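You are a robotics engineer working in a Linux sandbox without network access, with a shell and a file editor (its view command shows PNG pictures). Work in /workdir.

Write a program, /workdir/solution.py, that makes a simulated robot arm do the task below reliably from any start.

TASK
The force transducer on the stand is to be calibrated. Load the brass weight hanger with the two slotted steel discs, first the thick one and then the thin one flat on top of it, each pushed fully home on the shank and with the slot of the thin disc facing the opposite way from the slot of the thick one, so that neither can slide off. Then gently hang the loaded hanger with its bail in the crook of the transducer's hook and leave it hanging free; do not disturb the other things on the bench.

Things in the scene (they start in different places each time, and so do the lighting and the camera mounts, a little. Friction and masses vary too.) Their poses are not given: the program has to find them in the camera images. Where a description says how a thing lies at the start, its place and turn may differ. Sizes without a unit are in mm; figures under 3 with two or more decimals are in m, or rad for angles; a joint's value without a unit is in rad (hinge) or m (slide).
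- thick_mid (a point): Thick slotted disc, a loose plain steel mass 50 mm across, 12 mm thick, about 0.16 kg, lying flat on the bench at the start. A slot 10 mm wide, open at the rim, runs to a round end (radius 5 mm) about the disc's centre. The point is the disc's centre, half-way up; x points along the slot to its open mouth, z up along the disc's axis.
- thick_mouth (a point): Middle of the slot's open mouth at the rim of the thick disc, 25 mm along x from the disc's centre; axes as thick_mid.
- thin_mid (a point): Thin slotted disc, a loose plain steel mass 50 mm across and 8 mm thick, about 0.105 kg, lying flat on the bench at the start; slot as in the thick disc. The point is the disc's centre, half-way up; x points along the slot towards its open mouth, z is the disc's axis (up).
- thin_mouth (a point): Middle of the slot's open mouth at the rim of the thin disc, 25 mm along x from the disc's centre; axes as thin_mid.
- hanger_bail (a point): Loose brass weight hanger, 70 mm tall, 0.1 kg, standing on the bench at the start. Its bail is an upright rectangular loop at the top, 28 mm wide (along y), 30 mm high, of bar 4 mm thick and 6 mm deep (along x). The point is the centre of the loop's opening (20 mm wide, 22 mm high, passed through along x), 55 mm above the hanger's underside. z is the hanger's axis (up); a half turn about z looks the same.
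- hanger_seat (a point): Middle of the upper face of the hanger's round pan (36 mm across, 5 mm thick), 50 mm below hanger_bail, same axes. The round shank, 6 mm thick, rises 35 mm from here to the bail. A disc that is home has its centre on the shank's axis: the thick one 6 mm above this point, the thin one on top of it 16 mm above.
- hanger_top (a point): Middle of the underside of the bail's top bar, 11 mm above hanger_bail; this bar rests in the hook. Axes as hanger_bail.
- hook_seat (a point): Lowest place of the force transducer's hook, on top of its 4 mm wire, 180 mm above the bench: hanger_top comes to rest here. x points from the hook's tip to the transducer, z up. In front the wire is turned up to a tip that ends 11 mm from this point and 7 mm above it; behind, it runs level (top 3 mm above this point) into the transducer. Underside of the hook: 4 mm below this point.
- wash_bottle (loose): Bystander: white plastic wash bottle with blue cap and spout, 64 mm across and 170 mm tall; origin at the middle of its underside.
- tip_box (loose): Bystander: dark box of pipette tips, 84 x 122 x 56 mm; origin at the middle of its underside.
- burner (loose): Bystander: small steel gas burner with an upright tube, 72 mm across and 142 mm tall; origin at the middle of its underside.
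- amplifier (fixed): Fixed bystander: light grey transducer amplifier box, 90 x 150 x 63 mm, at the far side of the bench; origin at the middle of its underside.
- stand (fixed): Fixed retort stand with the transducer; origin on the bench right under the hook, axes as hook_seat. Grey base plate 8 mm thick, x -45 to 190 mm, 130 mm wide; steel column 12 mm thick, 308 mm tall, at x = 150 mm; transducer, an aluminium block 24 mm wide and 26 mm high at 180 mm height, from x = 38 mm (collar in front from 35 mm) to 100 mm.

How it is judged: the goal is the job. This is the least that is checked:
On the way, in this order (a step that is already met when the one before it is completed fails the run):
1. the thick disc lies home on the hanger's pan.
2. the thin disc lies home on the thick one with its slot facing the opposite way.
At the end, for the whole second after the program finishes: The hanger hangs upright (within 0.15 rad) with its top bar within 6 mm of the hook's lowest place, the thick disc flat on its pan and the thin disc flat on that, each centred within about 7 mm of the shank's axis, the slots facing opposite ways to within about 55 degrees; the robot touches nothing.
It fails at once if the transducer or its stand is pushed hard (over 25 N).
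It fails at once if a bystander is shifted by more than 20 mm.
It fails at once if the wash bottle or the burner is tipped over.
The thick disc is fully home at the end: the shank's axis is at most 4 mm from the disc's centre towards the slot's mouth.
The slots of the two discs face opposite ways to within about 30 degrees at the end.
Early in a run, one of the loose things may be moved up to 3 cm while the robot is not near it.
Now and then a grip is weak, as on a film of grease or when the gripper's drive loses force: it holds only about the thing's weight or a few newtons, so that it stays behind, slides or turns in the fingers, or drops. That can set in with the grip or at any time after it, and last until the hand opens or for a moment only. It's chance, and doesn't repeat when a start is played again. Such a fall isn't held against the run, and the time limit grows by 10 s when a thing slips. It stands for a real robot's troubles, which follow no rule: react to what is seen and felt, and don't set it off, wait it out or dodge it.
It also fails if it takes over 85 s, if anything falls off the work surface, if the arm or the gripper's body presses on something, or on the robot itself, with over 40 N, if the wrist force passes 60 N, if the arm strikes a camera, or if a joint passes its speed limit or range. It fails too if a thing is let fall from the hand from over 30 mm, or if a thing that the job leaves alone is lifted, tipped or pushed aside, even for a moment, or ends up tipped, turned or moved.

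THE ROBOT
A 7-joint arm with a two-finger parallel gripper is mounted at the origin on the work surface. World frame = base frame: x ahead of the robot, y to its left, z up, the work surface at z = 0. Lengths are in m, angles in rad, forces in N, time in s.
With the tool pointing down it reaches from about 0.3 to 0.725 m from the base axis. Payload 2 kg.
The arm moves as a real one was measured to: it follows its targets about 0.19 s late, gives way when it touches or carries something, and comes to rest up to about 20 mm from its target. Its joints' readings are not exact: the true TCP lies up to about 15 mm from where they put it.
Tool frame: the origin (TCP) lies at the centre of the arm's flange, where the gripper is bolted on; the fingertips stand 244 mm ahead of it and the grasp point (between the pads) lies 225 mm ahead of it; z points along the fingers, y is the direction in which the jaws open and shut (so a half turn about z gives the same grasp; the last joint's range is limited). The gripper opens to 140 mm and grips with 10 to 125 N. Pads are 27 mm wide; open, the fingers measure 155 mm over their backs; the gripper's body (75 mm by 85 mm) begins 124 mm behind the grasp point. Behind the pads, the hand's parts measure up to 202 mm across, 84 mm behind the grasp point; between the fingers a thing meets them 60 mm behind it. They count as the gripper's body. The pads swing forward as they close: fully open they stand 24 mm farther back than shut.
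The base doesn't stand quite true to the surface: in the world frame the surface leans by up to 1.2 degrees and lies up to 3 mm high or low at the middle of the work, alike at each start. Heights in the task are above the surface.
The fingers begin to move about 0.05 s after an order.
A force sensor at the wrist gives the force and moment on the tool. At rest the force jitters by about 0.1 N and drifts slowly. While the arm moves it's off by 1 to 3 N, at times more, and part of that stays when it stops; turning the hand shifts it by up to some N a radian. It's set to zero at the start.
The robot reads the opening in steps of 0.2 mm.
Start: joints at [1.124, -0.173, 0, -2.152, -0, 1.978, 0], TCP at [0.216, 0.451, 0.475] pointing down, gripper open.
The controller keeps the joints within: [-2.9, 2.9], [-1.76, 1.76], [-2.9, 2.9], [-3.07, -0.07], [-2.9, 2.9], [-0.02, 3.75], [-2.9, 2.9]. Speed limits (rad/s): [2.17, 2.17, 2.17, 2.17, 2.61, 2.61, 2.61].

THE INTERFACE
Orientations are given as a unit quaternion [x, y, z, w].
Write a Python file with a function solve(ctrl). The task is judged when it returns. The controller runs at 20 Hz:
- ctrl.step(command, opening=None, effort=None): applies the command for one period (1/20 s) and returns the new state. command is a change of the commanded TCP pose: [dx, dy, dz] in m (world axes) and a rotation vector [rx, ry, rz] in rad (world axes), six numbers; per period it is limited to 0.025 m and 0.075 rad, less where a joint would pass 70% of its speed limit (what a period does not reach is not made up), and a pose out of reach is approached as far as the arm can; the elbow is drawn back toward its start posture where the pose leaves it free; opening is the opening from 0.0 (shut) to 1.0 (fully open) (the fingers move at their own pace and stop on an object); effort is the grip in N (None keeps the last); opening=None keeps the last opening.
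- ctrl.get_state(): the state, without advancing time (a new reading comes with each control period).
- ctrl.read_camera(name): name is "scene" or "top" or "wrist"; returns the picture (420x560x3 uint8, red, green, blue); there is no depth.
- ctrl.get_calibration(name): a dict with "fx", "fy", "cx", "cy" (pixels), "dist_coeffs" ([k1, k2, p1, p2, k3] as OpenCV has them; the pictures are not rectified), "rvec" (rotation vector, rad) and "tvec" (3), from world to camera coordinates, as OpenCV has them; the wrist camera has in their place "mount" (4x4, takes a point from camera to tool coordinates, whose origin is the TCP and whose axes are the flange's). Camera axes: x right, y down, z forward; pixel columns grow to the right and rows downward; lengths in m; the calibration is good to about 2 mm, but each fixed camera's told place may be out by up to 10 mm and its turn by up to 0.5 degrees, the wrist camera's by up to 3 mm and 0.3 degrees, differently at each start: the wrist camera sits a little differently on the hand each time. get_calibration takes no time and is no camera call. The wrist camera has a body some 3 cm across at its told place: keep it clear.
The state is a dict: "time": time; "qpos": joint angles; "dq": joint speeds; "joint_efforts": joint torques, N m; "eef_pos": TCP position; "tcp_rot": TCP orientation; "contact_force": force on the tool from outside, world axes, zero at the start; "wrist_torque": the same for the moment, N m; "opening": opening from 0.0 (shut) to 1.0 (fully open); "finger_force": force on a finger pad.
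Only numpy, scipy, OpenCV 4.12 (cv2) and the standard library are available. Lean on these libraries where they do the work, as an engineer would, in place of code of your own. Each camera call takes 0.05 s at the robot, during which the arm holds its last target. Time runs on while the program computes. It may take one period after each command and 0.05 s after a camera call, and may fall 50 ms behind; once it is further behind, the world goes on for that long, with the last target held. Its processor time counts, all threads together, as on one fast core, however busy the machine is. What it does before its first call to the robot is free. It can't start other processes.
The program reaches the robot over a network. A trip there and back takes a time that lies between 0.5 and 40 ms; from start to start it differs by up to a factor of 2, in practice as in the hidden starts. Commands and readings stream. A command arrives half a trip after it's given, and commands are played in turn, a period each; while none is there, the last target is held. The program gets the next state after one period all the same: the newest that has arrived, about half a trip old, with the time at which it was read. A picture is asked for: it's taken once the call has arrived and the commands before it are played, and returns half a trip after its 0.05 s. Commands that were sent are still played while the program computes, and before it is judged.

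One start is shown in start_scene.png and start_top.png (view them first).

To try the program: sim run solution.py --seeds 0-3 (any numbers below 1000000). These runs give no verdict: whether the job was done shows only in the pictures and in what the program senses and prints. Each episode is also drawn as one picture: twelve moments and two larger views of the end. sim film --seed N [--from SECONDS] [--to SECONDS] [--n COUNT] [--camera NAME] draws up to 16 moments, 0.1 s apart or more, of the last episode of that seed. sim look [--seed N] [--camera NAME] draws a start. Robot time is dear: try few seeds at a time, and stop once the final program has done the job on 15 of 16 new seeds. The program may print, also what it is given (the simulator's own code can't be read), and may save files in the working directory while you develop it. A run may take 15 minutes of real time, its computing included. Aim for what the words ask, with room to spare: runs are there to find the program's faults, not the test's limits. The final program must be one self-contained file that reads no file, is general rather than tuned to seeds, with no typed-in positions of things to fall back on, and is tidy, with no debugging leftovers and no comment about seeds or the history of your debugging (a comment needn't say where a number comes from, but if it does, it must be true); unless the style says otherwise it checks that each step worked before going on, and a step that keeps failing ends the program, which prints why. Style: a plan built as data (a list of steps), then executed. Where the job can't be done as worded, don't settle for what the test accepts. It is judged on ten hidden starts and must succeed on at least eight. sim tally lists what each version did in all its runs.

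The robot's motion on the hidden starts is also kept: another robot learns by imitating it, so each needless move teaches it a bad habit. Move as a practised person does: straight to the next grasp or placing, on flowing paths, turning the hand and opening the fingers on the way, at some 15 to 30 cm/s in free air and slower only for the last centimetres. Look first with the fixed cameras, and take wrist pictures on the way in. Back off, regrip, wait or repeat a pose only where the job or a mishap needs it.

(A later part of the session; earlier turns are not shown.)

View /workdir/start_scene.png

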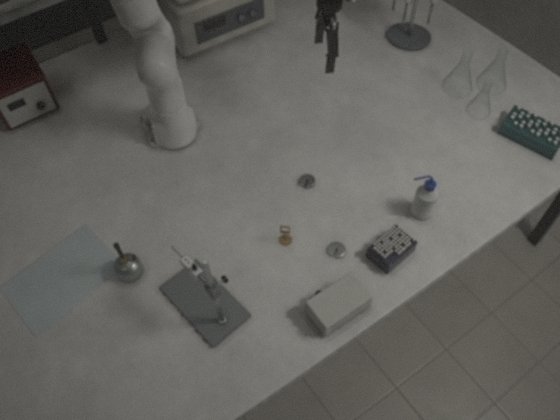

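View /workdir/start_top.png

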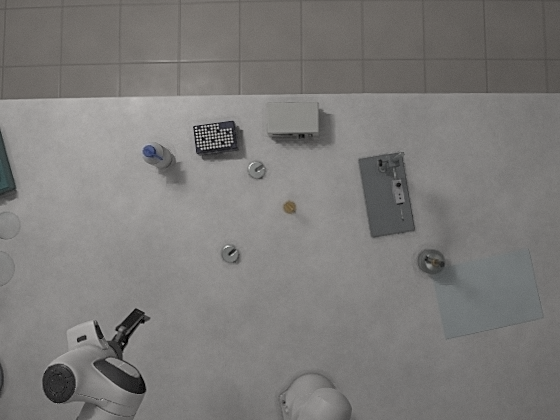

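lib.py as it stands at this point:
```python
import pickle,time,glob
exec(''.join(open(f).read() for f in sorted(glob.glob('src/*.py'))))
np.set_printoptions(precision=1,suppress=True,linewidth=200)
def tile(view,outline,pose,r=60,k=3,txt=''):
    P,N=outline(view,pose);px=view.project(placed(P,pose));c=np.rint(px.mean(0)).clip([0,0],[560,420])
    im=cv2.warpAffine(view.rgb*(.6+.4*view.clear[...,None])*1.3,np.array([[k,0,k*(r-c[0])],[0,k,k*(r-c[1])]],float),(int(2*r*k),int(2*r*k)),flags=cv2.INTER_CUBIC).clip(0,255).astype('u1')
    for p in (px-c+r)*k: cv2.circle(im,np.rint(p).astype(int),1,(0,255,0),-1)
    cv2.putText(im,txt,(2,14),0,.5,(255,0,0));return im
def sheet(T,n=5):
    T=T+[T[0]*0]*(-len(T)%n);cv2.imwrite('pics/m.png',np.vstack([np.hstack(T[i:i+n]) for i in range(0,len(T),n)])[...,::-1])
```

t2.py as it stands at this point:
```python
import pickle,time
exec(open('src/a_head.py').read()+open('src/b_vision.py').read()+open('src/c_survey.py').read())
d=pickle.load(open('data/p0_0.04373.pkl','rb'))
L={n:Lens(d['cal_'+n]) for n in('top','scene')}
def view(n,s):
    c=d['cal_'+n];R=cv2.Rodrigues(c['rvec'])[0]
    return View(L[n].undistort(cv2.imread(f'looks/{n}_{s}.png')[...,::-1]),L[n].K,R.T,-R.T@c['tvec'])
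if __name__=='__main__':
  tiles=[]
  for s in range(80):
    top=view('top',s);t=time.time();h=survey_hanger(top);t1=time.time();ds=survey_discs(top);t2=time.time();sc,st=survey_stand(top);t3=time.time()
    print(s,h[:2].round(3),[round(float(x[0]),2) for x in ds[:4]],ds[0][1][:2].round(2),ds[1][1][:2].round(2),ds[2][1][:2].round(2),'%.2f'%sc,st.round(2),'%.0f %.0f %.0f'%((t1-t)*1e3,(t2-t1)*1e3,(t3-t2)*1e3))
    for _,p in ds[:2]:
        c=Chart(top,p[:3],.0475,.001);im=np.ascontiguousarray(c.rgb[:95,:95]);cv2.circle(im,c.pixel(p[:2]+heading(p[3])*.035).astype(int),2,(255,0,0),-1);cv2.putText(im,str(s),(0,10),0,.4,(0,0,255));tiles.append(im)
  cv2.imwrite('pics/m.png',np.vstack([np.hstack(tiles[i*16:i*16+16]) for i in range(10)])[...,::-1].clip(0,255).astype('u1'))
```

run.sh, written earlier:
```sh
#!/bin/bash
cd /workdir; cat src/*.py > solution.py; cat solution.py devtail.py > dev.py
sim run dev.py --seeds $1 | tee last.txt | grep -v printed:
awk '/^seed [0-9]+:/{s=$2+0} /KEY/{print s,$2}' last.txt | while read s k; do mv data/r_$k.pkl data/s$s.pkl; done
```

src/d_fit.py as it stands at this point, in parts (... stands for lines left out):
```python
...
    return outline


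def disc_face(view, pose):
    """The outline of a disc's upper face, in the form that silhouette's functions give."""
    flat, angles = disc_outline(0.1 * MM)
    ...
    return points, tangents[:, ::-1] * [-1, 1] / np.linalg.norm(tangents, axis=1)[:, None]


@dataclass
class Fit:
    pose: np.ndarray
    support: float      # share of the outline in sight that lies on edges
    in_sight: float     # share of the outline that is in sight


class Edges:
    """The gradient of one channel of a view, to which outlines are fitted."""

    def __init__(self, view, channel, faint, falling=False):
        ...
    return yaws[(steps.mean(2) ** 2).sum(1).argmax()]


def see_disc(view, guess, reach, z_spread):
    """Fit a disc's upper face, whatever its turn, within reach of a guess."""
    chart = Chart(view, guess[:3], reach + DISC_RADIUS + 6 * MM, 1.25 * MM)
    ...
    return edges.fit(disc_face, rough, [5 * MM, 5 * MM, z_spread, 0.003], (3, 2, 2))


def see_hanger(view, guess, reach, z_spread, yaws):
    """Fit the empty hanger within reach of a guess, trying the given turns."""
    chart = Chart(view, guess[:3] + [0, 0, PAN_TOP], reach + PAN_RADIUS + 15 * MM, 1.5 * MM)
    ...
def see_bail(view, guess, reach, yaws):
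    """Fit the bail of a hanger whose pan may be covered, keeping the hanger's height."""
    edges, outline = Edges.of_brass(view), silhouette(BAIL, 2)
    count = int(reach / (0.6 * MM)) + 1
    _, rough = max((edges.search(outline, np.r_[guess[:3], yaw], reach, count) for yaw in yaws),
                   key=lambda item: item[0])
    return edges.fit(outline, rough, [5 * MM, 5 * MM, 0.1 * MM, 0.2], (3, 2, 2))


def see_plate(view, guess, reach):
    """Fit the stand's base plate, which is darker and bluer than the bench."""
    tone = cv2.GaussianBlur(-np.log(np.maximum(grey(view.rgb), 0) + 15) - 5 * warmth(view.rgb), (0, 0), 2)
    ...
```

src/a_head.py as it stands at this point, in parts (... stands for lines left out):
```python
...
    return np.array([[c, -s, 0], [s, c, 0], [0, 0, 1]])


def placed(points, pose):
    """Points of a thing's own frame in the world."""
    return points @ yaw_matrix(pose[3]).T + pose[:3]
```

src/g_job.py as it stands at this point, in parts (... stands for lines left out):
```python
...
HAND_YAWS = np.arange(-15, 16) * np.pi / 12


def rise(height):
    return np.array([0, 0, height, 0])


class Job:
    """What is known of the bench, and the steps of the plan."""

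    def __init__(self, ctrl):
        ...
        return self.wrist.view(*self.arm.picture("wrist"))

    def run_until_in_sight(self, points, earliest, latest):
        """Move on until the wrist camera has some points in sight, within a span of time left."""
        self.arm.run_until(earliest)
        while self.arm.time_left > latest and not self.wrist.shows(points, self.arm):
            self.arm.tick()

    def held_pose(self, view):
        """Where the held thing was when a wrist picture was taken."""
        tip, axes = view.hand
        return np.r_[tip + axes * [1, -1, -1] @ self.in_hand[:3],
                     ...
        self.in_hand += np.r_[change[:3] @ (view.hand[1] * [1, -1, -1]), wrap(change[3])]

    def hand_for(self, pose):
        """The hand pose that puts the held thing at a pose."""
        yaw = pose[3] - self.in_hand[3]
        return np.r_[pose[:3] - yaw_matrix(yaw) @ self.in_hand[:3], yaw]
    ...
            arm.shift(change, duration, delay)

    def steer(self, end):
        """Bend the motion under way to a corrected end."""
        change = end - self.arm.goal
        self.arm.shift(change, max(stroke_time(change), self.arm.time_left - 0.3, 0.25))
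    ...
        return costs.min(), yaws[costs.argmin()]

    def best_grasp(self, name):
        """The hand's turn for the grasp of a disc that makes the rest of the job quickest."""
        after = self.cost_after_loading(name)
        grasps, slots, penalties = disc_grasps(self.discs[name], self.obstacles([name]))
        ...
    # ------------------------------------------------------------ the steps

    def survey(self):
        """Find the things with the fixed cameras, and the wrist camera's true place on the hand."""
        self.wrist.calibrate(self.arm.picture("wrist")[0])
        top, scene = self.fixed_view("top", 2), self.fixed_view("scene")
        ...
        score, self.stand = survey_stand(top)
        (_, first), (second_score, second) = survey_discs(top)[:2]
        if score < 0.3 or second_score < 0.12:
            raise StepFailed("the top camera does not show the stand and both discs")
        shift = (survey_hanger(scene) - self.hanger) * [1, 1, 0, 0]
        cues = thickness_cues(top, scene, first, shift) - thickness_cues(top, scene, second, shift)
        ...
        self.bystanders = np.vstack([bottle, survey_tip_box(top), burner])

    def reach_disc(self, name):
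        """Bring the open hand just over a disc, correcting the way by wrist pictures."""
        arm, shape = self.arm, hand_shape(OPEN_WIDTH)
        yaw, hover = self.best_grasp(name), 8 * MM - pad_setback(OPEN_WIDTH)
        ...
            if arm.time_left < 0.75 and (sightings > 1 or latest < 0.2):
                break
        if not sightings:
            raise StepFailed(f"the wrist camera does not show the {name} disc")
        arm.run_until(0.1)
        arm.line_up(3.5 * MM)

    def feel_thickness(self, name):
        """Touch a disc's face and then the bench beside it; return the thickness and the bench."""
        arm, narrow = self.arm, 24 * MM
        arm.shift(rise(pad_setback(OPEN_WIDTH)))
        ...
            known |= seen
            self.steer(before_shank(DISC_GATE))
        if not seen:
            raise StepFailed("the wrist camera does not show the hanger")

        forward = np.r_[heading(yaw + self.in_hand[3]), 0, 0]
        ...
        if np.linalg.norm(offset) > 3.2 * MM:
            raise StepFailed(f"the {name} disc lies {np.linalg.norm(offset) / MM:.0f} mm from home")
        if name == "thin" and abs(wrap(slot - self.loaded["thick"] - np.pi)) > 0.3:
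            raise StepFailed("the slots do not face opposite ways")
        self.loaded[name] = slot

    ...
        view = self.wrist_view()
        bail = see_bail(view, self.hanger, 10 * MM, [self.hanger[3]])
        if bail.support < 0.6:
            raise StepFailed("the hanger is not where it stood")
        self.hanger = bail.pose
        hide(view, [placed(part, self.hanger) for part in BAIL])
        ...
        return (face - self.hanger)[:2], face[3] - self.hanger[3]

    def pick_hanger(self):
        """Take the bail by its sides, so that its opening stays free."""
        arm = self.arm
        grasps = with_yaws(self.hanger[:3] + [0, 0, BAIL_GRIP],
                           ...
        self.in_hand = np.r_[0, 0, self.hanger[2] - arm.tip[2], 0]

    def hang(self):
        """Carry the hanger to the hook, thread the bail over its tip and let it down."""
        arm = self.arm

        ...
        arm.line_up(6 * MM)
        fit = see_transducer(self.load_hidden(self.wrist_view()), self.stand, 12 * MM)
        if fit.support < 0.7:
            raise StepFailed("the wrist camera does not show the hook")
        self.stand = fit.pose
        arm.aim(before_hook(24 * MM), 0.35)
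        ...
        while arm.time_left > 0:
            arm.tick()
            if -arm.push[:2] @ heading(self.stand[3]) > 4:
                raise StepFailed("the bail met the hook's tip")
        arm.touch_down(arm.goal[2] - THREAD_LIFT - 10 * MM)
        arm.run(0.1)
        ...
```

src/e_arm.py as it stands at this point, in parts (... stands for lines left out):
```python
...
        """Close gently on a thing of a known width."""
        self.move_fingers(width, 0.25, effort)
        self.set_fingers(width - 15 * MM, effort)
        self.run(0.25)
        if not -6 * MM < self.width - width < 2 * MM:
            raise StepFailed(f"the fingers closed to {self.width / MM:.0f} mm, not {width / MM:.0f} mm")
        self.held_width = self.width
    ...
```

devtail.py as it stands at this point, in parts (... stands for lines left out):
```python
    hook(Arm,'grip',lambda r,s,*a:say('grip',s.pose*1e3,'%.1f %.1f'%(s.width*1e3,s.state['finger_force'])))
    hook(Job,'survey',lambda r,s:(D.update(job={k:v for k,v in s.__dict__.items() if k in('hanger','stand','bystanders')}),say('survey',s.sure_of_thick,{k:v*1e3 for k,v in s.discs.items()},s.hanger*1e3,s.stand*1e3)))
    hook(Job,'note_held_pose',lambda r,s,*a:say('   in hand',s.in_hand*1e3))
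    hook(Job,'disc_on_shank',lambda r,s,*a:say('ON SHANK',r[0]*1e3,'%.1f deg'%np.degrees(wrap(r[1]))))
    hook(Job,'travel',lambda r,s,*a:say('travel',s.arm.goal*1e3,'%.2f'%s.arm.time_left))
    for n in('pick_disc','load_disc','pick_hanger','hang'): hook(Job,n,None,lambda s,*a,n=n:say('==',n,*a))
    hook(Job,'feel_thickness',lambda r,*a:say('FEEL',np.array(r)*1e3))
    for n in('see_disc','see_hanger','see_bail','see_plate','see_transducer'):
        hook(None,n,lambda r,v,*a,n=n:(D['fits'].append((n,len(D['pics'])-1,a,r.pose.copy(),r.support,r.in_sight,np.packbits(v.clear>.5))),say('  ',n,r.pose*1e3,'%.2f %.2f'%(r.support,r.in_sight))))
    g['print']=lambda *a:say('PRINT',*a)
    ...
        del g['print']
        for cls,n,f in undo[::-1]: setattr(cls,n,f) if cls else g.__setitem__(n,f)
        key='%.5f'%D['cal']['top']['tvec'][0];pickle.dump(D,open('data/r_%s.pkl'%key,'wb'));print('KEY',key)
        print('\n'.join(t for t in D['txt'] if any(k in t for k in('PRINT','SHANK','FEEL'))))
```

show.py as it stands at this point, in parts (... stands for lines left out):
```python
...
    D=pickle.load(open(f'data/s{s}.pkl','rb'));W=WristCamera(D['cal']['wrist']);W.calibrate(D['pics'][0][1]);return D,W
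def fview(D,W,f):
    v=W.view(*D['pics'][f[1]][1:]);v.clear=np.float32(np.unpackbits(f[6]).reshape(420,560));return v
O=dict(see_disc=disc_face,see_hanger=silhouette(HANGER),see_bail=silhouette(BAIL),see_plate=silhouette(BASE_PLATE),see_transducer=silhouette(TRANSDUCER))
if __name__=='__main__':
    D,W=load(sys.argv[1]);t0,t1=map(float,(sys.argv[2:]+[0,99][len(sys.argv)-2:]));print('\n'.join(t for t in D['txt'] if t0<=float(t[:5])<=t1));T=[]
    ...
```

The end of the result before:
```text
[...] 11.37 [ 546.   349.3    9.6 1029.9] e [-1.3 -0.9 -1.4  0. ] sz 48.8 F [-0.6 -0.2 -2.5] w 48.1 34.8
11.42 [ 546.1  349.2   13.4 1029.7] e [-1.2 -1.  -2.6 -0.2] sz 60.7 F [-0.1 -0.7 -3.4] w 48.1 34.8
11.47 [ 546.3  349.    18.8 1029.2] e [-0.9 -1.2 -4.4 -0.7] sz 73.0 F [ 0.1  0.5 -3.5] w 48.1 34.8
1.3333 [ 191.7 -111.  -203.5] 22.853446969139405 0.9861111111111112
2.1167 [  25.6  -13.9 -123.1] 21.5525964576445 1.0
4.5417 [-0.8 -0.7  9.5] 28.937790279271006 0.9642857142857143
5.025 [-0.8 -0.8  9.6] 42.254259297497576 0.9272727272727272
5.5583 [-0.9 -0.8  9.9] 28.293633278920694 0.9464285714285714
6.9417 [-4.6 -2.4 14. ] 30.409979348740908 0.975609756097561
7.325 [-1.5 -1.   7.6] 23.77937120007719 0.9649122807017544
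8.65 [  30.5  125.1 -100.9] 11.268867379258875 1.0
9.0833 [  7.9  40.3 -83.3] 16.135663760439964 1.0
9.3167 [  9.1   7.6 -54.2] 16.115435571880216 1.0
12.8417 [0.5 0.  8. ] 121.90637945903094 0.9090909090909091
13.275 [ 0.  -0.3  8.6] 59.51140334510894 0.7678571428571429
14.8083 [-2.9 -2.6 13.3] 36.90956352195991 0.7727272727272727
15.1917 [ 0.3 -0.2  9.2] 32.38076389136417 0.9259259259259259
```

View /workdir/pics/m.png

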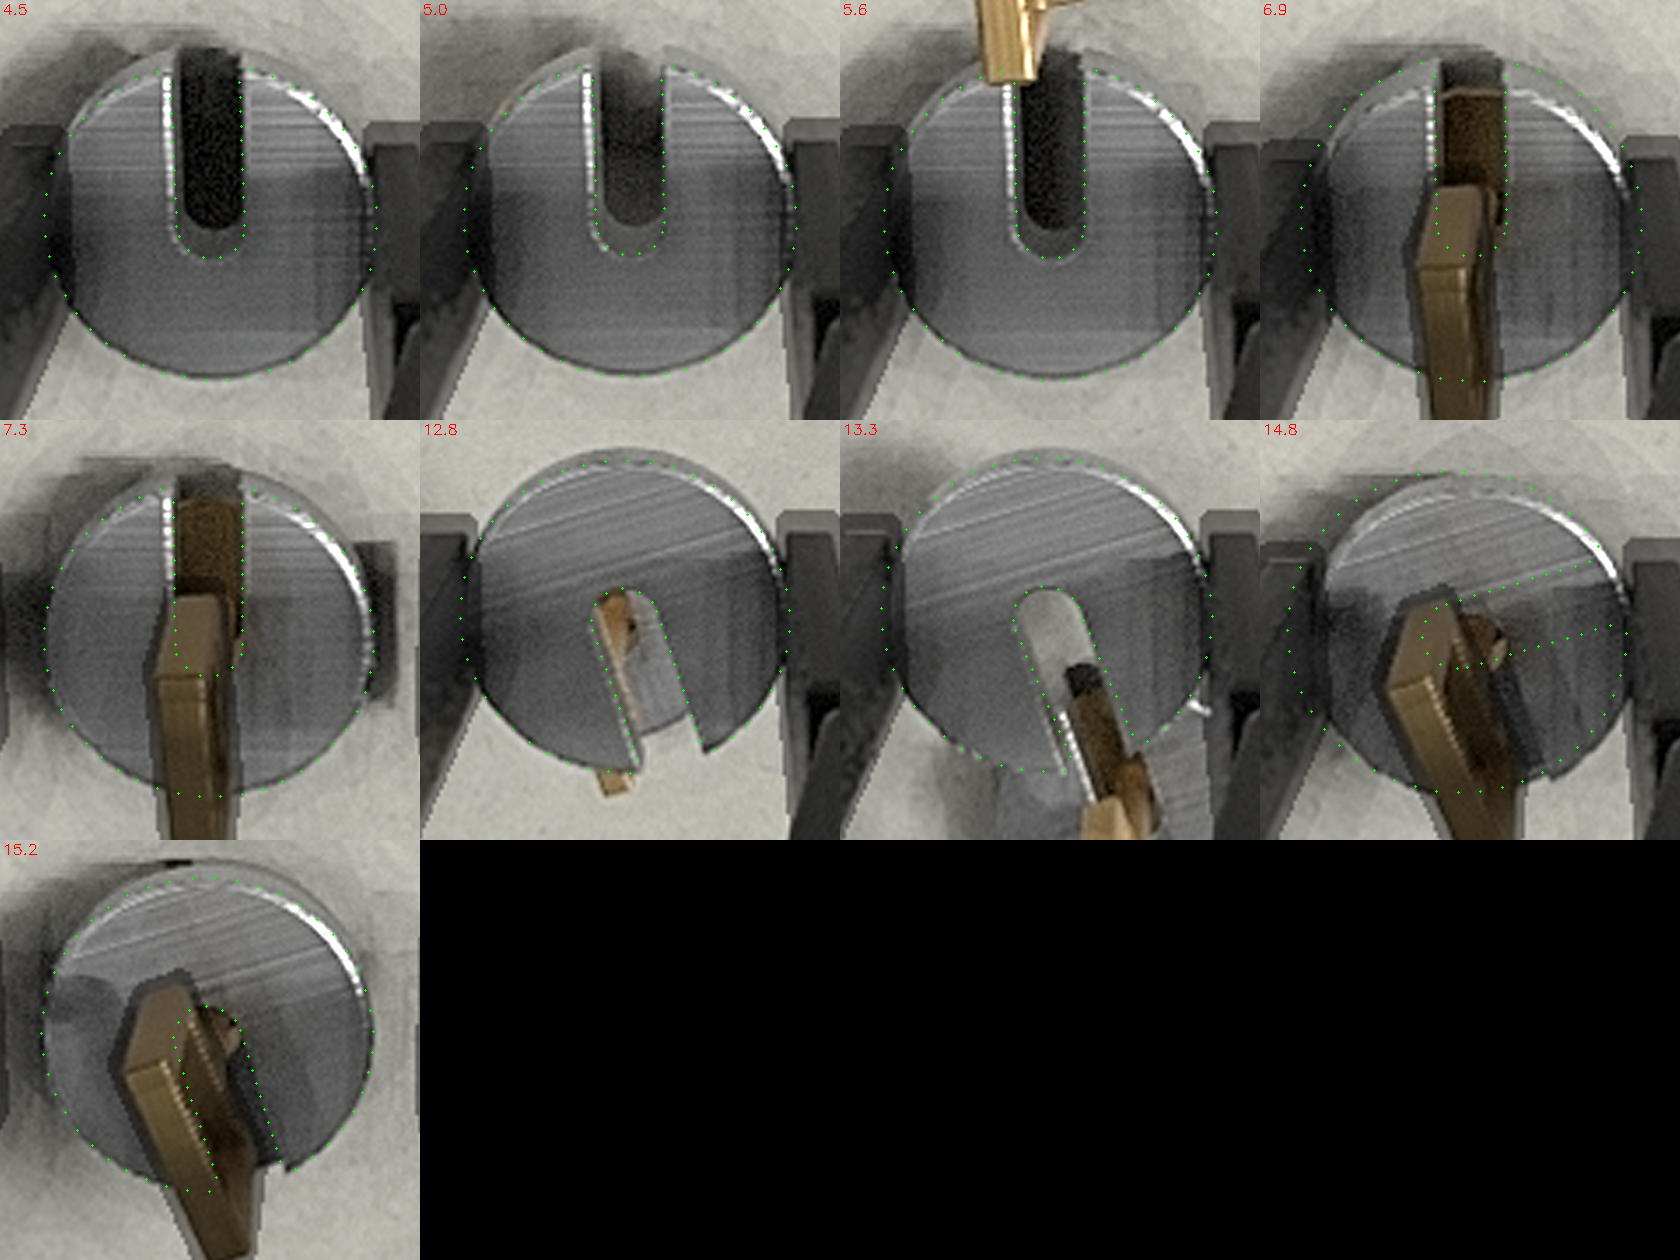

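```bash
cd /workdir; python3 - <<'E'
p='/workdir/src/d_fit.py';s=open(p).read()
a=s.index("def disc_face");b=s.index("@dataclass\nclass Fit")
s=s[:a]+'''def disc_edges(thickness):
    """Like silhouette, for a disc's upper face and the foot of the walls that face the camera."""
    flat, angles = disc_outline(0.1 * MM)
    points, along = np.insert(flat, 2, 0, axis=1), np.insert(heading(angles + np.pi / 2), 2, 0, axis=1)
    feet = points - [0, 0, thickness - 0.5 * MM]

    def outline(view, pose):
        pixels = view.project(placed(points, pose))
        tangents = view.project(placed(points + along * MM, pose)) - pixels
        normals = tangents[:, ::-1] * [-1, 1] / np.linalg.norm(tangents, axis=1)[:, None]
        facing = ((view.project(placed(feet, pose)) - pixels) * normals).sum(1) > 2.5
        return np.vstack([points, feet[facing]]), np.vstack([normals, normals[facing]])
    return outline


'''+s[b:]
a=s.index("def see_disc");b=s.index("def see_hanger")
s=s[:a]+'''def track_disc(view, guess, thickness, reach, z_spread):
    """Fit a disc of known turn within reach of a guess of its upper face."""
    edges, outline = Edges.of_shade(view), disc_edges(thickness)
    _, rough = edges.search(outline, guess, reach, int(reach / (0.2 * MM)) + 1)
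    return edges.fit(outline, rough, [5 * MM, 5 * MM, z_spread, 0.003], (2, 2, 1.5))


def see_disc(view, guess, thickness, reach, z_spread):
    """Fit a disc, whatever its turn, within reach of a guess of its upper face."""
    chart = Chart(view, guess[:3], reach + DISC_RADIUS + 6 * MM, 1.25 * MM)
    score, rough = find_discs(chart, chart.distance_from(guess[:2]) < reach, 2)[0]
    if score < 0.3:
        return Fit(guess, 0.0, 0.0)
    rough[3] = slot_direction(view, rough)
    return track_disc(view, rough, thickness, 2.8 * MM, z_spread)


'''+s[b:]
s=s.replace('''    in_sight: float     # share of the outline that is in sight
''','''    in_sight: float     # share of the outline that is in sight

    def good(self, support, in_sight):
        return self.support > support and self.in_sight > in_sight
''')
s=s.replace("def see_plate",'''def see_held_bail(view, guess):
    """Fit the bail between the fingers, where it may have slid down."""
    edges, outline = Edges.of_brass(view), silhouette(BAIL, 2)
    _, rough = max((edges.search(outline, guess + rise(slide * MM), 0.5 * MM, 3)
                    for slide in np.arange(4, -34, -2)), key=lambda item: item[0])
    return edges.fit(outline, np.r_[guess[:2], rough[2:]], [0.1 * MM, 0.1 * MM, 5 * MM, 0.01], (3, 2))


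def see_plate''')
open(p,'w').write(s)
p='/workdir/src/a_head.py';s=open(p).read()
s=s.replace("def placed(","def rise(height):\n    return np.array([0, 0, height, 0])\n\n\ndef placed(")
open(p,'w').write(s)
p='/workdir/src/e_arm.py';s=open(p).read()
s=s.replace("        self.run(0.25)\n        if not -6","        self.run(0.15)\n        if not -6")
open(p,'w').write(s)
E
cat > src/g_job.py <<'E'
# ---------------------------------------------------------------- the job

GRIP = 35.0                                     # N
TIP_GAP = {"thick": 2.5 * MM, "thin": 1.5 * MM}     # fingertips above the underside of a held disc
SEAT = {"thick": PAN_TOP, "thin": PAN_TOP + THICKNESS["thick"]}     # where each disc comes to lie
SLIDE_GAP = {"thick": 10 * MM, "thin": 7 * MM}      # how far above that it is slid on
BAIL_GRIP = 33 * MM                 # fingertips above the underside of the held hanger
HOOK_GATE = 37 * MM                 # how far before the hook's seat the bail starts to be threaded
THREAD_LIFT = 13 * MM               # the top bar's height over the seat, with the hook mid-opening
HALF_TURN = np.arange(9) * np.pi / 9
HAND_YAWS = np.arange(-15, 16) * np.pi / 12


def level_distance(a, b):
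    return np.linalg.norm(a[:2] - b[:2])


class Job:
    """What is known of the bench, and the steps of the plan."""

    def __init__(self, ctrl):
        self.fixed = {name: ctrl.get_calibration(name) for name in ("top", "scene")}
        self.lenses = {name: Lens(cal) for name, cal in self.fixed.items()}
        self.wrist = WristCamera(ctrl.get_calibration("wrist"))
        self.arm = Arm(ctrl)
        self.start = self.arm.goal.copy()
        self.hanger = self.stand = self.bystanders = None
        self.discs = {}                 # the upper faces of the discs that lie loose
        self.loaded = {}                # the slot's turn against the bail, for each disc that is home
        self.sure_of_thick = self.hung = False
        self.held, self.in_hand = None, None    # the held thing, and its pose about the fingertips
        self.surveyed = {}              # where the top camera showed things not yet seen from near
        self.survey_errors = [np.zeros(2)]

    # ------------------------------------------------------------ looking

    def fixed_view(self, name, count=1):
        image = np.mean([self.arm.picture(name)[0] for _ in range(count)], axis=0, dtype=np.float32)
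        axes = Rotation.from_rotvec(np.ravel(self.fixed[name]["rvec"])).as_matrix().T
        lens = self.lenses[name]
        return View(lens.undistort(image), lens.K, axes, -axes @ np.ravel(self.fixed[name]["tvec"]))

    def wrist_view(self):
        return self.wrist.view(*self.arm.picture("wrist"))

    def comes_in_sight(self, points, earliest, latest):
        """Move on until the wrist camera has some points in sight, within a span of time left."""
        self.arm.run_until(earliest)
        while not self.wrist.shows(points, self.arm):
            if self.arm.time_left <= latest:
                return False
            self.arm.tick()
        return True

    def correct_survey(self, name, pose):
        """Move what only the top camera has seen by that camera's error, as found so far."""
        if name in self.surveyed:
            before = np.median(self.survey_errors, axis=0)
            self.survey_errors = self.survey_errors[-2:] + [pose[:2] - self.surveyed.pop(name)]
            change = np.median(self.survey_errors, axis=0) - before
            self.stand[:2] += change
            self.bystanders[:, :2] += change

    def held_pose(self, view):
        """Where the held thing was when a wrist picture was taken."""
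        tip, axes = view.hand
        return np.r_[tip + axes * [1, -1, -1] @ self.in_hand[:3],
                     np.arctan2(axes[1, 0], axes[0, 0]) + self.in_hand[3]]

    def note_held_pose(self, view, pose):
        change = pose - self.held_pose(view)
        self.in_hand += np.r_[change[:3] @ (view.hand[1] * [1, -1, -1]), wrap(change[3])]

    def check_held_disc(self, view):
        """Measure how the disc sits in the fingers, and mask it in the view."""
        thickness, guess = THICKNESS[self.held], self.held_pose(view)
        guess = track_disc(view, guess, thickness, 5 * MM, 0.1 * MM).pose
        guess[3] = slot_direction(view, guess)
        fit = track_disc(view, guess, thickness, 2 * MM, 0.1 * MM)
        if fit.support < 0.65:
            raise StepFailed("the disc has turned in the fingers")
        self.note_held_pose(view, fit.pose)
        self.in_hand[1] = 0             # the pads centre it
        hide(view, [placed(cylinder(25, (-thickness / MM, 0)), fit.pose)])

    def check_held_hanger(self, view):
        """Measure how far down the hanger sits in the fingers, and mask it in the view."""
        fit = see_held_bail(view, self.held_pose(view))
        if fit.support < 0.5:
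            raise StepFailed("the hanger has turned in the fingers")
        self.note_held_pose(view, fit.pose)
        hide(view, [placed(part, fit.pose) for part in BAIL + [cylinder(26, (5, 25))]])

    def find_hanger(self, view, reach, yaws):
        """Update the standing hanger's pose from a view, and tell whether it was seen well."""
        if self.loaded:
            fit = see_bail(view, self.hanger, reach, yaws)
        else:
            fit = see_hanger(view, self.hanger, reach, 4 * MM, yaws)
        if not fit.good(0.6, 0.4):
            return False
        self.hanger = np.r_[fit.pose[:3], self.hanger[3] + wrap(fit.pose[3] - self.hanger[3], np.pi)]
        return True

    def disc_on_shank(self, name, slot):
        """Look at the hanger under the hand, and return the upper face of the disc on it."""
        view = self.wrist_view()
        bail = see_bail(view, self.hanger, 10 * MM, [self.hanger[3]])
        if bail.support < 0.55:
            raise StepFailed("the hanger is not where it stood")
        self.hanger = bail.pose
        hide(view, [placed(part, self.hanger) for part in BAIL])
        guess = np.r_[self.hanger[:3], slot] + rise(SEAT[name] + THICKNESS[name])
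        fit = track_disc(view, guess, THICKNESS[name], 8 * MM, 0.5 * MM)
        if fit.support < 0.55:
            raise StepFailed(f"the {name} disc is not on the shank")
        return fit.pose

    # ------------------------------------------------------------ moving

    def obstacles(self, without=()):
        along = self.stand[:2] + np.outer([-6, 8, 22, 50, 72, 94, 120, 150], heading(self.stand[3])) * MM
        rows = [self.bystanders, posts(along[:3], 7, 174, 195, 15), posts(along[3:7], 16, 165, 215, 25),
                posts(along[7], 35, 160, 200, 25), posts(along[7], 8, 0, 308, 25)]
        rows += [posts(face[:2], 25, 0, face[2] / MM, 10)
                 for name, face in self.discs.items() if name not in without]
        if "hanger" not in (*without, self.held):
            base = self.hanger[2] / MM
            load = sum(THICKNESS[name] for name in self.loaded) / MM
            rows += [posts(self.hanger[:2], 14, 0, base + 70, 30 if "hanger" in self.surveyed else 14),
                     posts(self.hanger[:2], 25 if load else 18, 0, base + 5 + load, 10)]
        return np.vstack(rows)

    def hand_for(self, pose):
        """The hand pose that puts the held thing at a pose."""
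        yaw = pose[3] - self.in_hand[3]
        return np.r_[pose[:3] - yaw_matrix(yaw) @ self.in_hand[:3], yaw]

    def travel(self, end, shape, lift, drop):
        for change, duration, delay in route(self.arm.goal, end, shape, self.obstacles(), lift, drop):
            self.arm.shift(change, duration, delay)

    def steer(self, end):
        """Bend the motion under way to a corrected end."""
        change = end - self.arm.goal
        self.arm.shift(change, max(stroke_time(change), self.arm.time_left - 0.3, 0.25))

    def cost_of_loading(self, start, slot, yaws):
        return loading_cost(start, self.hanger, yaws, slot, self.obstacles(("hanger", *THICKNESS)))

    def cost_of_hanging(self, yaws):
        """For each turn of the hand over the hanger, the cost of each grasp of the bail; the grasps."""
        grasps = with_yaws(self.hanger[:3] + [0, 0, BAIL_GRIP],
                           wrap(self.hanger[3], np.pi) + np.arange(-1, 2) * np.pi)
        onward = leg_cost(grasps, self.stand) + pose_penalty(grasps, self.obstacles(("hanger", *THICKNESS)))
        return 1.2 * abs(grasps[:, 3] - yaws[:, None]) / TURN_SPEED + onward, grasps

    def loading_chooser(self, name):
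        """A function giving the best (cost of the rest of the job, hand yaw) for loading a disc."""
        def opposite(direction, slot):
            return wrap(direction + np.pi - slot)[..., None] + np.array([-2, 0, 2]) * np.pi

        hanging, thin_ways = self.cost_of_hanging(HAND_YAWS)[0].min(1), []
        if name == "thick":
            for grasp, slot, penalty in zip(*disc_grasps(self.discs["thin"], self.obstacles(THICKNESS))):
                fetching = leg_cost(with_yaws(self.hanger[:3], HAND_YAWS), grasp) + penalty
                thin_ways.append((fetching, slot, self.cost_of_loading(grasp, slot, HAND_YAWS) + hanging))

        def choose(start, slot):
            if name == "thick":
                yaws = HAND_YAWS
                rest = np.min([fetching + np.interp(opposite(yaws + slot, thin_slot), yaws, loading).min(1)
                               for fetching, thin_slot, loading in thin_ways], axis=0)
            else:
                yaws = opposite(np.array(self.hanger[3] + self.loaded["thick"]), slot)
                rest = np.interp(yaws, HAND_YAWS, hanging)
            costs = self.cost_of_loading(start, slot, yaws) + rest
            return costs.min(), yaws[costs.argmin()]
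        return choose

    def best_grasp(self, name):
        """The hand's turn for the grasp of a disc that makes the rest of the job quickest."""
        choose = self.loading_chooser(name)
        grasps, slots, penalties = disc_grasps(self.discs[name], self.obstacles([name]))
        onward = [choose(grasp, slot)[0] for grasp, slot in zip(grasps, slots)]
        return grasps[np.argmin(leg_cost(self.arm.target(), grasps) + penalties + onward), 3]

    # ------------------------------------------------------------ step: survey

    def survey(self):
        """Find the things with the fixed cameras, and the wrist camera's true place on the hand."""
        self.wrist.calibrate(self.arm.picture("wrist")[0])
        top, scene = self.fixed_view("top", 2), self.fixed_view("scene")
        hanger, aslant = survey_hanger(top), survey_hanger(scene)
        score, stand = survey_stand(top)
        (_, first), (second_score, second) = survey_discs(top)[:2]
        if score < 0.3 or second_score < 0.12:
            raise StepFailed("the top camera does not show the stand and both discs")
        cues = np.subtract(*(thickness_cues(top, scene, face, aslant - hanger) for face in (first, second)))
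        self.sure_of_thick = abs(cues.sum()) > 0.45 and cues.prod() > 0
        for name, face in zip(THICKNESS, (first, second) if cues.sum() > 0 else (second, first)):
            self.discs[name] = np.r_[face[:2], THICKNESS[name], face[3]]
        self.hanger = np.r_[hanger[:3], see_hanger(scene, aslant, 15 * MM, 0.1 * MM, HALF_TURN).pose[3]]
        self.surveyed = {name: pose[:2] for name, pose in [*self.discs.items(), ("hanger", hanger)]}
        bottle = survey_bottle(top)
        burner = survey_burner(top, [*self.surveyed.values(), bottle[0, :2]])
        self.stand, self.bystanders = stand, np.vstack([bottle, survey_tip_box(top), burner])

    # ------------------------------------------------------------ step: pick up a disc

    def reach_disc(self, name):
        """Bring the open hand just over a disc, correcting the way by wrist pictures."""
        arm, yaw = self.arm, self.best_grasp(name)
        hover = rise(8 * MM - pad_setback(OPEN_WIDTH))
        end = np.r_[self.discs[name][:3], yaw] + hover
        far = level_distance(arm.goal, end) > 40 * MM
        arm.set_fingers(OPEN_WIDTH)
        self.travel(end, hand_shape(OPEN_WIDTH), 25 * MM * (far and arm.goal[2] < 0.04), 35 * MM * far)
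        sightings = 0
        for earliest, latest in ((1.5, 0.7), (0.45, 0.2), (0.1, 0), (0, 0)):
            face = self.discs[name]
            if not self.comes_in_sight(placed(cylinder(30, (0,), 6), face), earliest, latest) and earliest:
                continue
            view = self.wrist_view()
            hide(view, [placed(part, self.hanger) for part in BAIL])
            reach, z_spread = (15 * MM, 4 * MM) if sightings else (55 * MM, 8 * MM)
            fit = see_disc(view, face, THICKNESS[name], reach, z_spread)
            if not fit.good(0.65, 0.5):
                arm.run(0.15)
                continue
            self.discs[name], sightings = fit.pose, sightings + 1
            turn = wrap(fit.pose[3] - face[3])
            yaw = yaw + turn if abs(turn) < 0.25 else self.best_grasp(name)
            self.steer(np.r_[fit.pose[:3], yaw] + hover)
            if arm.time_left < 0.5 and (sightings > 1 or fit.in_sight > 0.9):
                break
        if not sightings:
            raise StepFailed(f"the wrist camera does not show the {name} disc")
        self.correct_survey(name, self.discs[name])
        arm.run_until(0.2)
        arm.line_up(4 * MM)

    def feel_thickness(self, name):
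        """Touch a disc's face and then the bench beside it; return the thickness and the bench."""
        arm, narrow = self.arm, 24 * MM
        arm.shift(rise(pad_setback(OPEN_WIDTH)))
        arm.move_fingers(narrow, 0.3)
        face = arm.touch_down(self.discs[name][2] - 15 * MM) + pad_setback(narrow)
        arm.shift(rise(2 * MM), 0.1)
        arm.run(0.2)
        arm.move_fingers(OPEN_WIDTH, 0.3)
        bench = arm.touch_down(face - 25 * MM) + pad_setback(OPEN_WIDTH)
        return face - bench, bench

    def pick_disc(self, name):
        """Grip a disc by its rim, with the slot left free."""
        arm = self.arm
        self.reach_disc(name)
        face = self.discs[name]
        if level_distance(face, self.hanger) < DISC_RADIUS:
            underside = self.hanger[2] + SEAT[name]
        elif self.sure_of_thick:
            arm.shift(rise(-THICKNESS[name] / 2), 0.5)
            underside = arm.touch_down(face[2] - 35 * MM) + pad_setback(OPEN_WIDTH)
        else:
            thickness, underside = self.feel_thickness(name)
            self.sure_of_thick = True
            if thickness < np.mean(list(THICKNESS.values())):
                self.discs = {"thick": self.discs["thin"], "thin": face}
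                self.surveyed["thick"] = self.surveyed.pop("thin")
                return self.pick_disc(name)
        change = rise(underside + TIP_GAP[name] - pad_setback(2 * DISC_RADIUS) - arm.goal[2])
        arm.shift(change, PERIOD if change[2] > 0 else 0.5)
        arm.run(arm.time_left + 0.1)
        arm.grip(2 * DISC_RADIUS, GRIP)
        self.held = name
        del self.discs[name]
        self.in_hand = np.r_[(face - arm.pose)[:2] @ heading(arm.pose[3]), 0,
                             underside + THICKNESS[name] - arm.goal[2], wrap(face[3] - arm.pose[3])]

    # ------------------------------------------------------------ step: load a disc

    def before_shank(self, yaw, distance):
        """The hand pose that holds the disc with its slot towards the shank, at a distance."""
        slot = yaw + self.in_hand[3]
        height = self.hanger[2] + SEAT[self.held] + SLIDE_GAP[self.held] + THICKNESS[self.held]
        return self.hand_for(np.r_[self.hanger[:2] - distance * heading(slot), height, slot])

    def bring_to_shank(self, name):
        """Carry the held disc until its slot's mouth is lined up with the shank."""
        arm = self.arm
        yaw = self.loading_chooser(name)(arm.goal, self.in_hand[3])[1]
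        self.travel(self.before_shank(yaw, DISC_GATE), hand_shape(2 * DISC_RADIUS, (-2, 11)),
                    25 * MM, 12 * MM)
        for earliest, latest in ((1.4, 0.5), (0.4, 0.15)):
            outline = placed(cylinder(20, (0, 60), 4), self.hanger)
            if "hanger" in self.surveyed and self.comes_in_sight(outline, earliest, latest):
                view = self.wrist_view()
                self.check_held_disc(view)
                if self.find_hanger(view, 55 * MM, HALF_TURN):
                    self.correct_survey("hanger", self.hanger)
                self.steer(self.before_shank(yaw, DISC_GATE))
        arm.settle(8 * MM)
        view = self.wrist_view()
        self.check_held_disc(view)
        if not (self.find_hanger(view, 12 * MM, [self.hanger[3]]) and "hanger" not in self.surveyed
                or self.find_hanger(view, 45 * MM, HALF_TURN)):
            raise StepFailed("the wrist camera does not show the hanger")
        self.correct_survey("hanger", self.hanger)
        if level_distance(self.before_shank(yaw, DISC_GATE), arm.goal) > 8 * MM:
            return self.bring_to_shank(name)
        arm.aim(self.before_shank(yaw, DISC_GATE), 0.2)
        arm.aim(self.before_shank(yaw, 31 * MM), 0.45)
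        arm.run(0.25)
        arm.line_up(1 * MM, along=heading(yaw + self.in_hand[3]))

    def load_disc(self, name):
        """Slide the held disc home on the shank and lay it down."""
        arm = self.arm
        if level_distance(arm.goal, self.hanger) > DISC_RADIUS:
            self.bring_to_shank(name)
        yaw = arm.goal[3]
        slot = yaw + self.in_hand[3]
        arm.aim(self.before_shank(yaw, -0.7 * MM), 0.7)
        arm.run_until(0.25)
        arm.touch_down(arm.goal[2] - SLIDE_GAP[name] - 10 * MM)
        for _ in range(2):
            face = self.disc_on_shank(name, slot)
            if level_distance(face, self.hanger) < 2.3 * MM:
                break
            arm.shift(np.r_[(self.hanger - face)[:2], 3 * MM, 0], 0.3)
            arm.run(0.5)
            arm.touch_down(arm.goal[2] - 12 * MM)
        arm.release(OPEN_WIDTH)
        self.held, self.discs[name] = None, face
        arm.shift(rise(4 * MM), 0.2)
        arm.run(PERIOD)
        miss = level_distance(self.disc_on_shank(name, slot), self.hanger)
        if miss > 3.2 * MM:
            raise StepFailed(f"the {name} disc lies {miss / MM:.0f} mm from home")
        if name == "thin" and abs(wrap(slot - self.hanger[3] - self.loaded["thick"] - np.pi)) > 0.35:
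            raise StepFailed("the slots do not face opposite ways")
        del self.discs[name]
        self.loaded[name] = slot - self.hanger[3]

    # ------------------------------------------------------------ steps: pick up and hang the hanger

    def pick_hanger(self):
        """Take the bail by its sides, so that its opening stays free."""
        arm = self.arm
        costs, grasps = self.cost_of_hanging(arm.goal[3:])
        grasp = grasps[costs.argmin()]
        if level_distance(arm.goal, grasp) > 8 * MM:
            self.travel(grasp + rise(45 * MM), hand_shape(OPEN_WIDTH), 0, 0)
            arm.settle(8 * MM)
            if not self.find_hanger(self.wrist_view(), 25 * MM, HALF_TURN):
                raise StepFailed("the wrist camera does not show the hanger standing")
            grasp = np.r_[self.hanger[:2], grasp[2], grasp[3] + wrap(self.hanger[3] - grasp[3], np.pi)]
        arm.aim(grasp)
        arm.run_until(0.15)
        arm.move_fingers(BAIL_WIDTH + 28 * MM, 0.15)
        arm.settle(3 * MM)
        arm.grip(BAIL_WIDTH, GRIP)
        self.held = "hanger"
        half_turns = np.round((self.hanger[3] - arm.pose[3]) / np.pi)
        self.loaded = {name: slot + half_turns * np.pi for name, slot in self.loaded.items()}
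        self.in_hand = rise(self.hanger[2] - arm.tip[2])
        view = self.wrist_view()
        guess = self.held_pose(view)
        fit = see_bail(view, guess, 8 * MM, [guess[3]])
        if fit.support < 0.55:
            raise StepFailed("the bail is not between the pads")
        self.note_held_pose(view, fit.pose)
        self.in_hand *= [1, 0, 1, 0]    # the pads centre and square it

    def before_hook(self, distance):
        """The hand pose that holds the bail's opening level with the hook, at a distance."""
        height = self.stand[2] + HOOK_HEIGHT + THREAD_LIFT - BAR_UNDERSIDE
        return self.hand_for(np.r_[self.stand[:2] - distance * heading(self.stand[3]), height, self.stand[3]])

    def find_hook(self, reach):
        view = self.wrist_view()
        self.check_held_hanger(view)
        plate = see_plate(view, self.stand, 30 * MM)
        fit = see_transducer(view, self.stand, reach)
        if not fit.good(0.65, 0.2):
            raise StepFailed("the wrist camera does not show the hook")
        self.stand = fit.pose

    def hang(self):
        """Carry the hanger to the hook, thread the bail over its tip and let it down."""
        arm = self.arm
        self.stand[2] = self.hanger[2]
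        self.travel(self.before_hook(HOOK_GATE), hand_shape(BAIL_WIDTH, (-33, -8)), 20 * MM, 0)
        arm.settle(8 * MM)
        self.find_hook(16 * MM)
        arm.aim(self.before_hook(23 * MM), 0.4)
        arm.run(0.35)
        self.find_hook(5 * MM)
        arm.aim(self.before_hook(23 * MM), 0.2)
        arm.aim(self.before_hook(0), 0.6)
        while arm.time_left > 0:
            arm.tick()
            if -arm.push[:2] @ heading(self.stand[3]) > 4:
                raise StepFailed("the bail met the hook's tip")
        arm.touch_down(arm.goal[2] - THREAD_LIFT - 10 * MM)
        arm.run(0.1)
        arm.release(OPEN_WIDTH)
        self.held = None
        arm.shift(np.r_[-25 * MM * heading(self.stand[3]), 50 * MM, 0])
        arm.settle(5 * MM)
        self.hanger = self.stand + rise(HOOK_HEIGHT - BAR_UNDERSIDE)
        if not self.find_hanger(self.wrist_view(), 8 * MM, [self.stand[3]]):
            raise StepFailed("the hanger does not hang in the hook")
        self.hung = True

    # ------------------------------------------------------------ after a mishap

    def recover(self):
        raise StepFailed("no recovery")


E
cat > src/h_plan.py <<'E'
# ---------------------------------------------------------------- the plan

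MAX_FAILURES = 3        # of any one step


@dataclass
class Step:
    name: str
    action: Callable        # does the step and checks it, raising StepFailed if it did not work
    done: Callable          # tells whether the step's result still stands
    failures: int = 0


def build_plan(job):
    plan = [Step("survey the bench", job.survey, lambda: job.stand is not None)]
    for disc in THICKNESS:
        plan += [Step(f"pick up the {disc} disc", partial(job.pick_disc, disc),
                      lambda disc=disc: job.held == disc or disc in job.loaded),
                 Step(f"load the {disc} disc", partial(job.load_disc, disc),
                      lambda disc=disc: disc in job.loaded)]
    return plan + [Step("pick up the hanger", job.pick_hanger, lambda: job.held == "hanger" or job.hung),
                   Step("hang the hanger", job.hang, lambda: job.hung)]


def solve(ctrl):
    job = Job(ctrl)
    plan = build_plan(job)
    while step := next((step for step in plan if not step.done()), None):
        try:
            step.action()
        except StepFailed as failure:
            print(f"Could not {step.name}: {failure}.")
            step.failures += 1
            try:
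                job.recover()
                if step.failures >= MAX_FAILURES:
                    raise StepFailed("this step keeps failing")
            except StepFailed as reason:
                print(f"Giving up: {reason}.")
                return
    print("The loaded hanger hangs in the hook.")
E
sed -i 's/^from dataclasses import.*/&\nfrom functools import partial\nfrom typing import Callable/' src/a_head.py
python3 - <<'E'
p='/workdir/src/d_fit.py';s=open(p).read()
s=s.replace("count = int(reach / (0.6 * MM)) + 1","count = min(int(reach / (0.6 * MM)) + 1, 45)")
open(p,'w').write(s)
p='/workdir/devtail.py';s=open(p).read()
s=s.replace("say('ON SHANK',r[0]*1e3,'%.1f deg'%np.degrees(wrap(r[1])))","say('ON SHANK',(r-s.hanger)[:3]@yaw_matrix(r[3])[:,:2]*1e3,'%.1f deg'%np.degrees(wrap(r[3]-s.hanger[3])))").replace("('see_disc',","('track_disc','see_held_bail',")
s=s.replace("('PRINT','SHANK','FEEL')","('PRINT','FEEL')")
open(p,'w').write(s)
p='/workdir/show.py';s=open(p).read()
s=s.replace("see_disc=disc_face","track_disc=disc_edges(.001),see_held_bail=silhouette(BAIL)")
open(p,'w').write(s)
E
cat > t17.py <<'E'
from lib import *
from t2 import view
T=[]
for s in range(30):
    top=view('top',s);h=survey_hanger(top);ds=survey_discs(top);b=survey_bottle(top);P=np.vstack([b,survey_tip_box(top),survey_burner(top,[h[:2],ds[0][1][:2],ds[1][1][:2],b[0,:2]])])
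    im=top.rgb.clip(0,255).astype('u1')
    for x,y,r,lo,hi,_ in P: cv2.circle(im,np.rint(top.project(np.array([x,y,hi-.005]))).astype(int),int(r*370),(255,0,0))
    T.append(im[80:300,120:480])
sheet(T,5)
E
python3 t17.py; ./run.sh 1-3
```

View /workdir/pics/m.png

```text
seed 1: ran (24.28 s, 0.38 s of it while the program computed)
  peaks (forces smoothed over 0.04 s; joint_speed as a share of its limit): {'wrist_N': 11.28, 'joint_speed': 0.63}
    KEY 0.07068
    22.98 PRINT The loaded hanger hangs in the hook.
seed 2: ran (24.22 s, 0.33 s of it while the program computed)
  peaks (forces smoothed over 0.04 s; joint_speed as a share of its limit): {'wrist_N': 17.67, 'joint_speed': 0.61}
    KEY 0.02951
    22.90 PRINT The loaded hanger hangs in the hook.
seed 3: ran (23.14 s, 0.34 s of it while the program computed)
  peaks (forces smoothed over 0.04 s; joint_speed as a share of its limit): {'wrist_N': 14.73, 'joint_speed': 0.42}
    KEY 0.04616
    21.83 PRINT The loaded hanger hangs in the hook.
seed 1 drawn, picture: /workdir/pics/film_12_1.png
seed 2 drawn, picture: /workdir/pics/film_12_2.png
seed 3 drawn, picture: /workdir/pics/film_12_3.png
3 run
```

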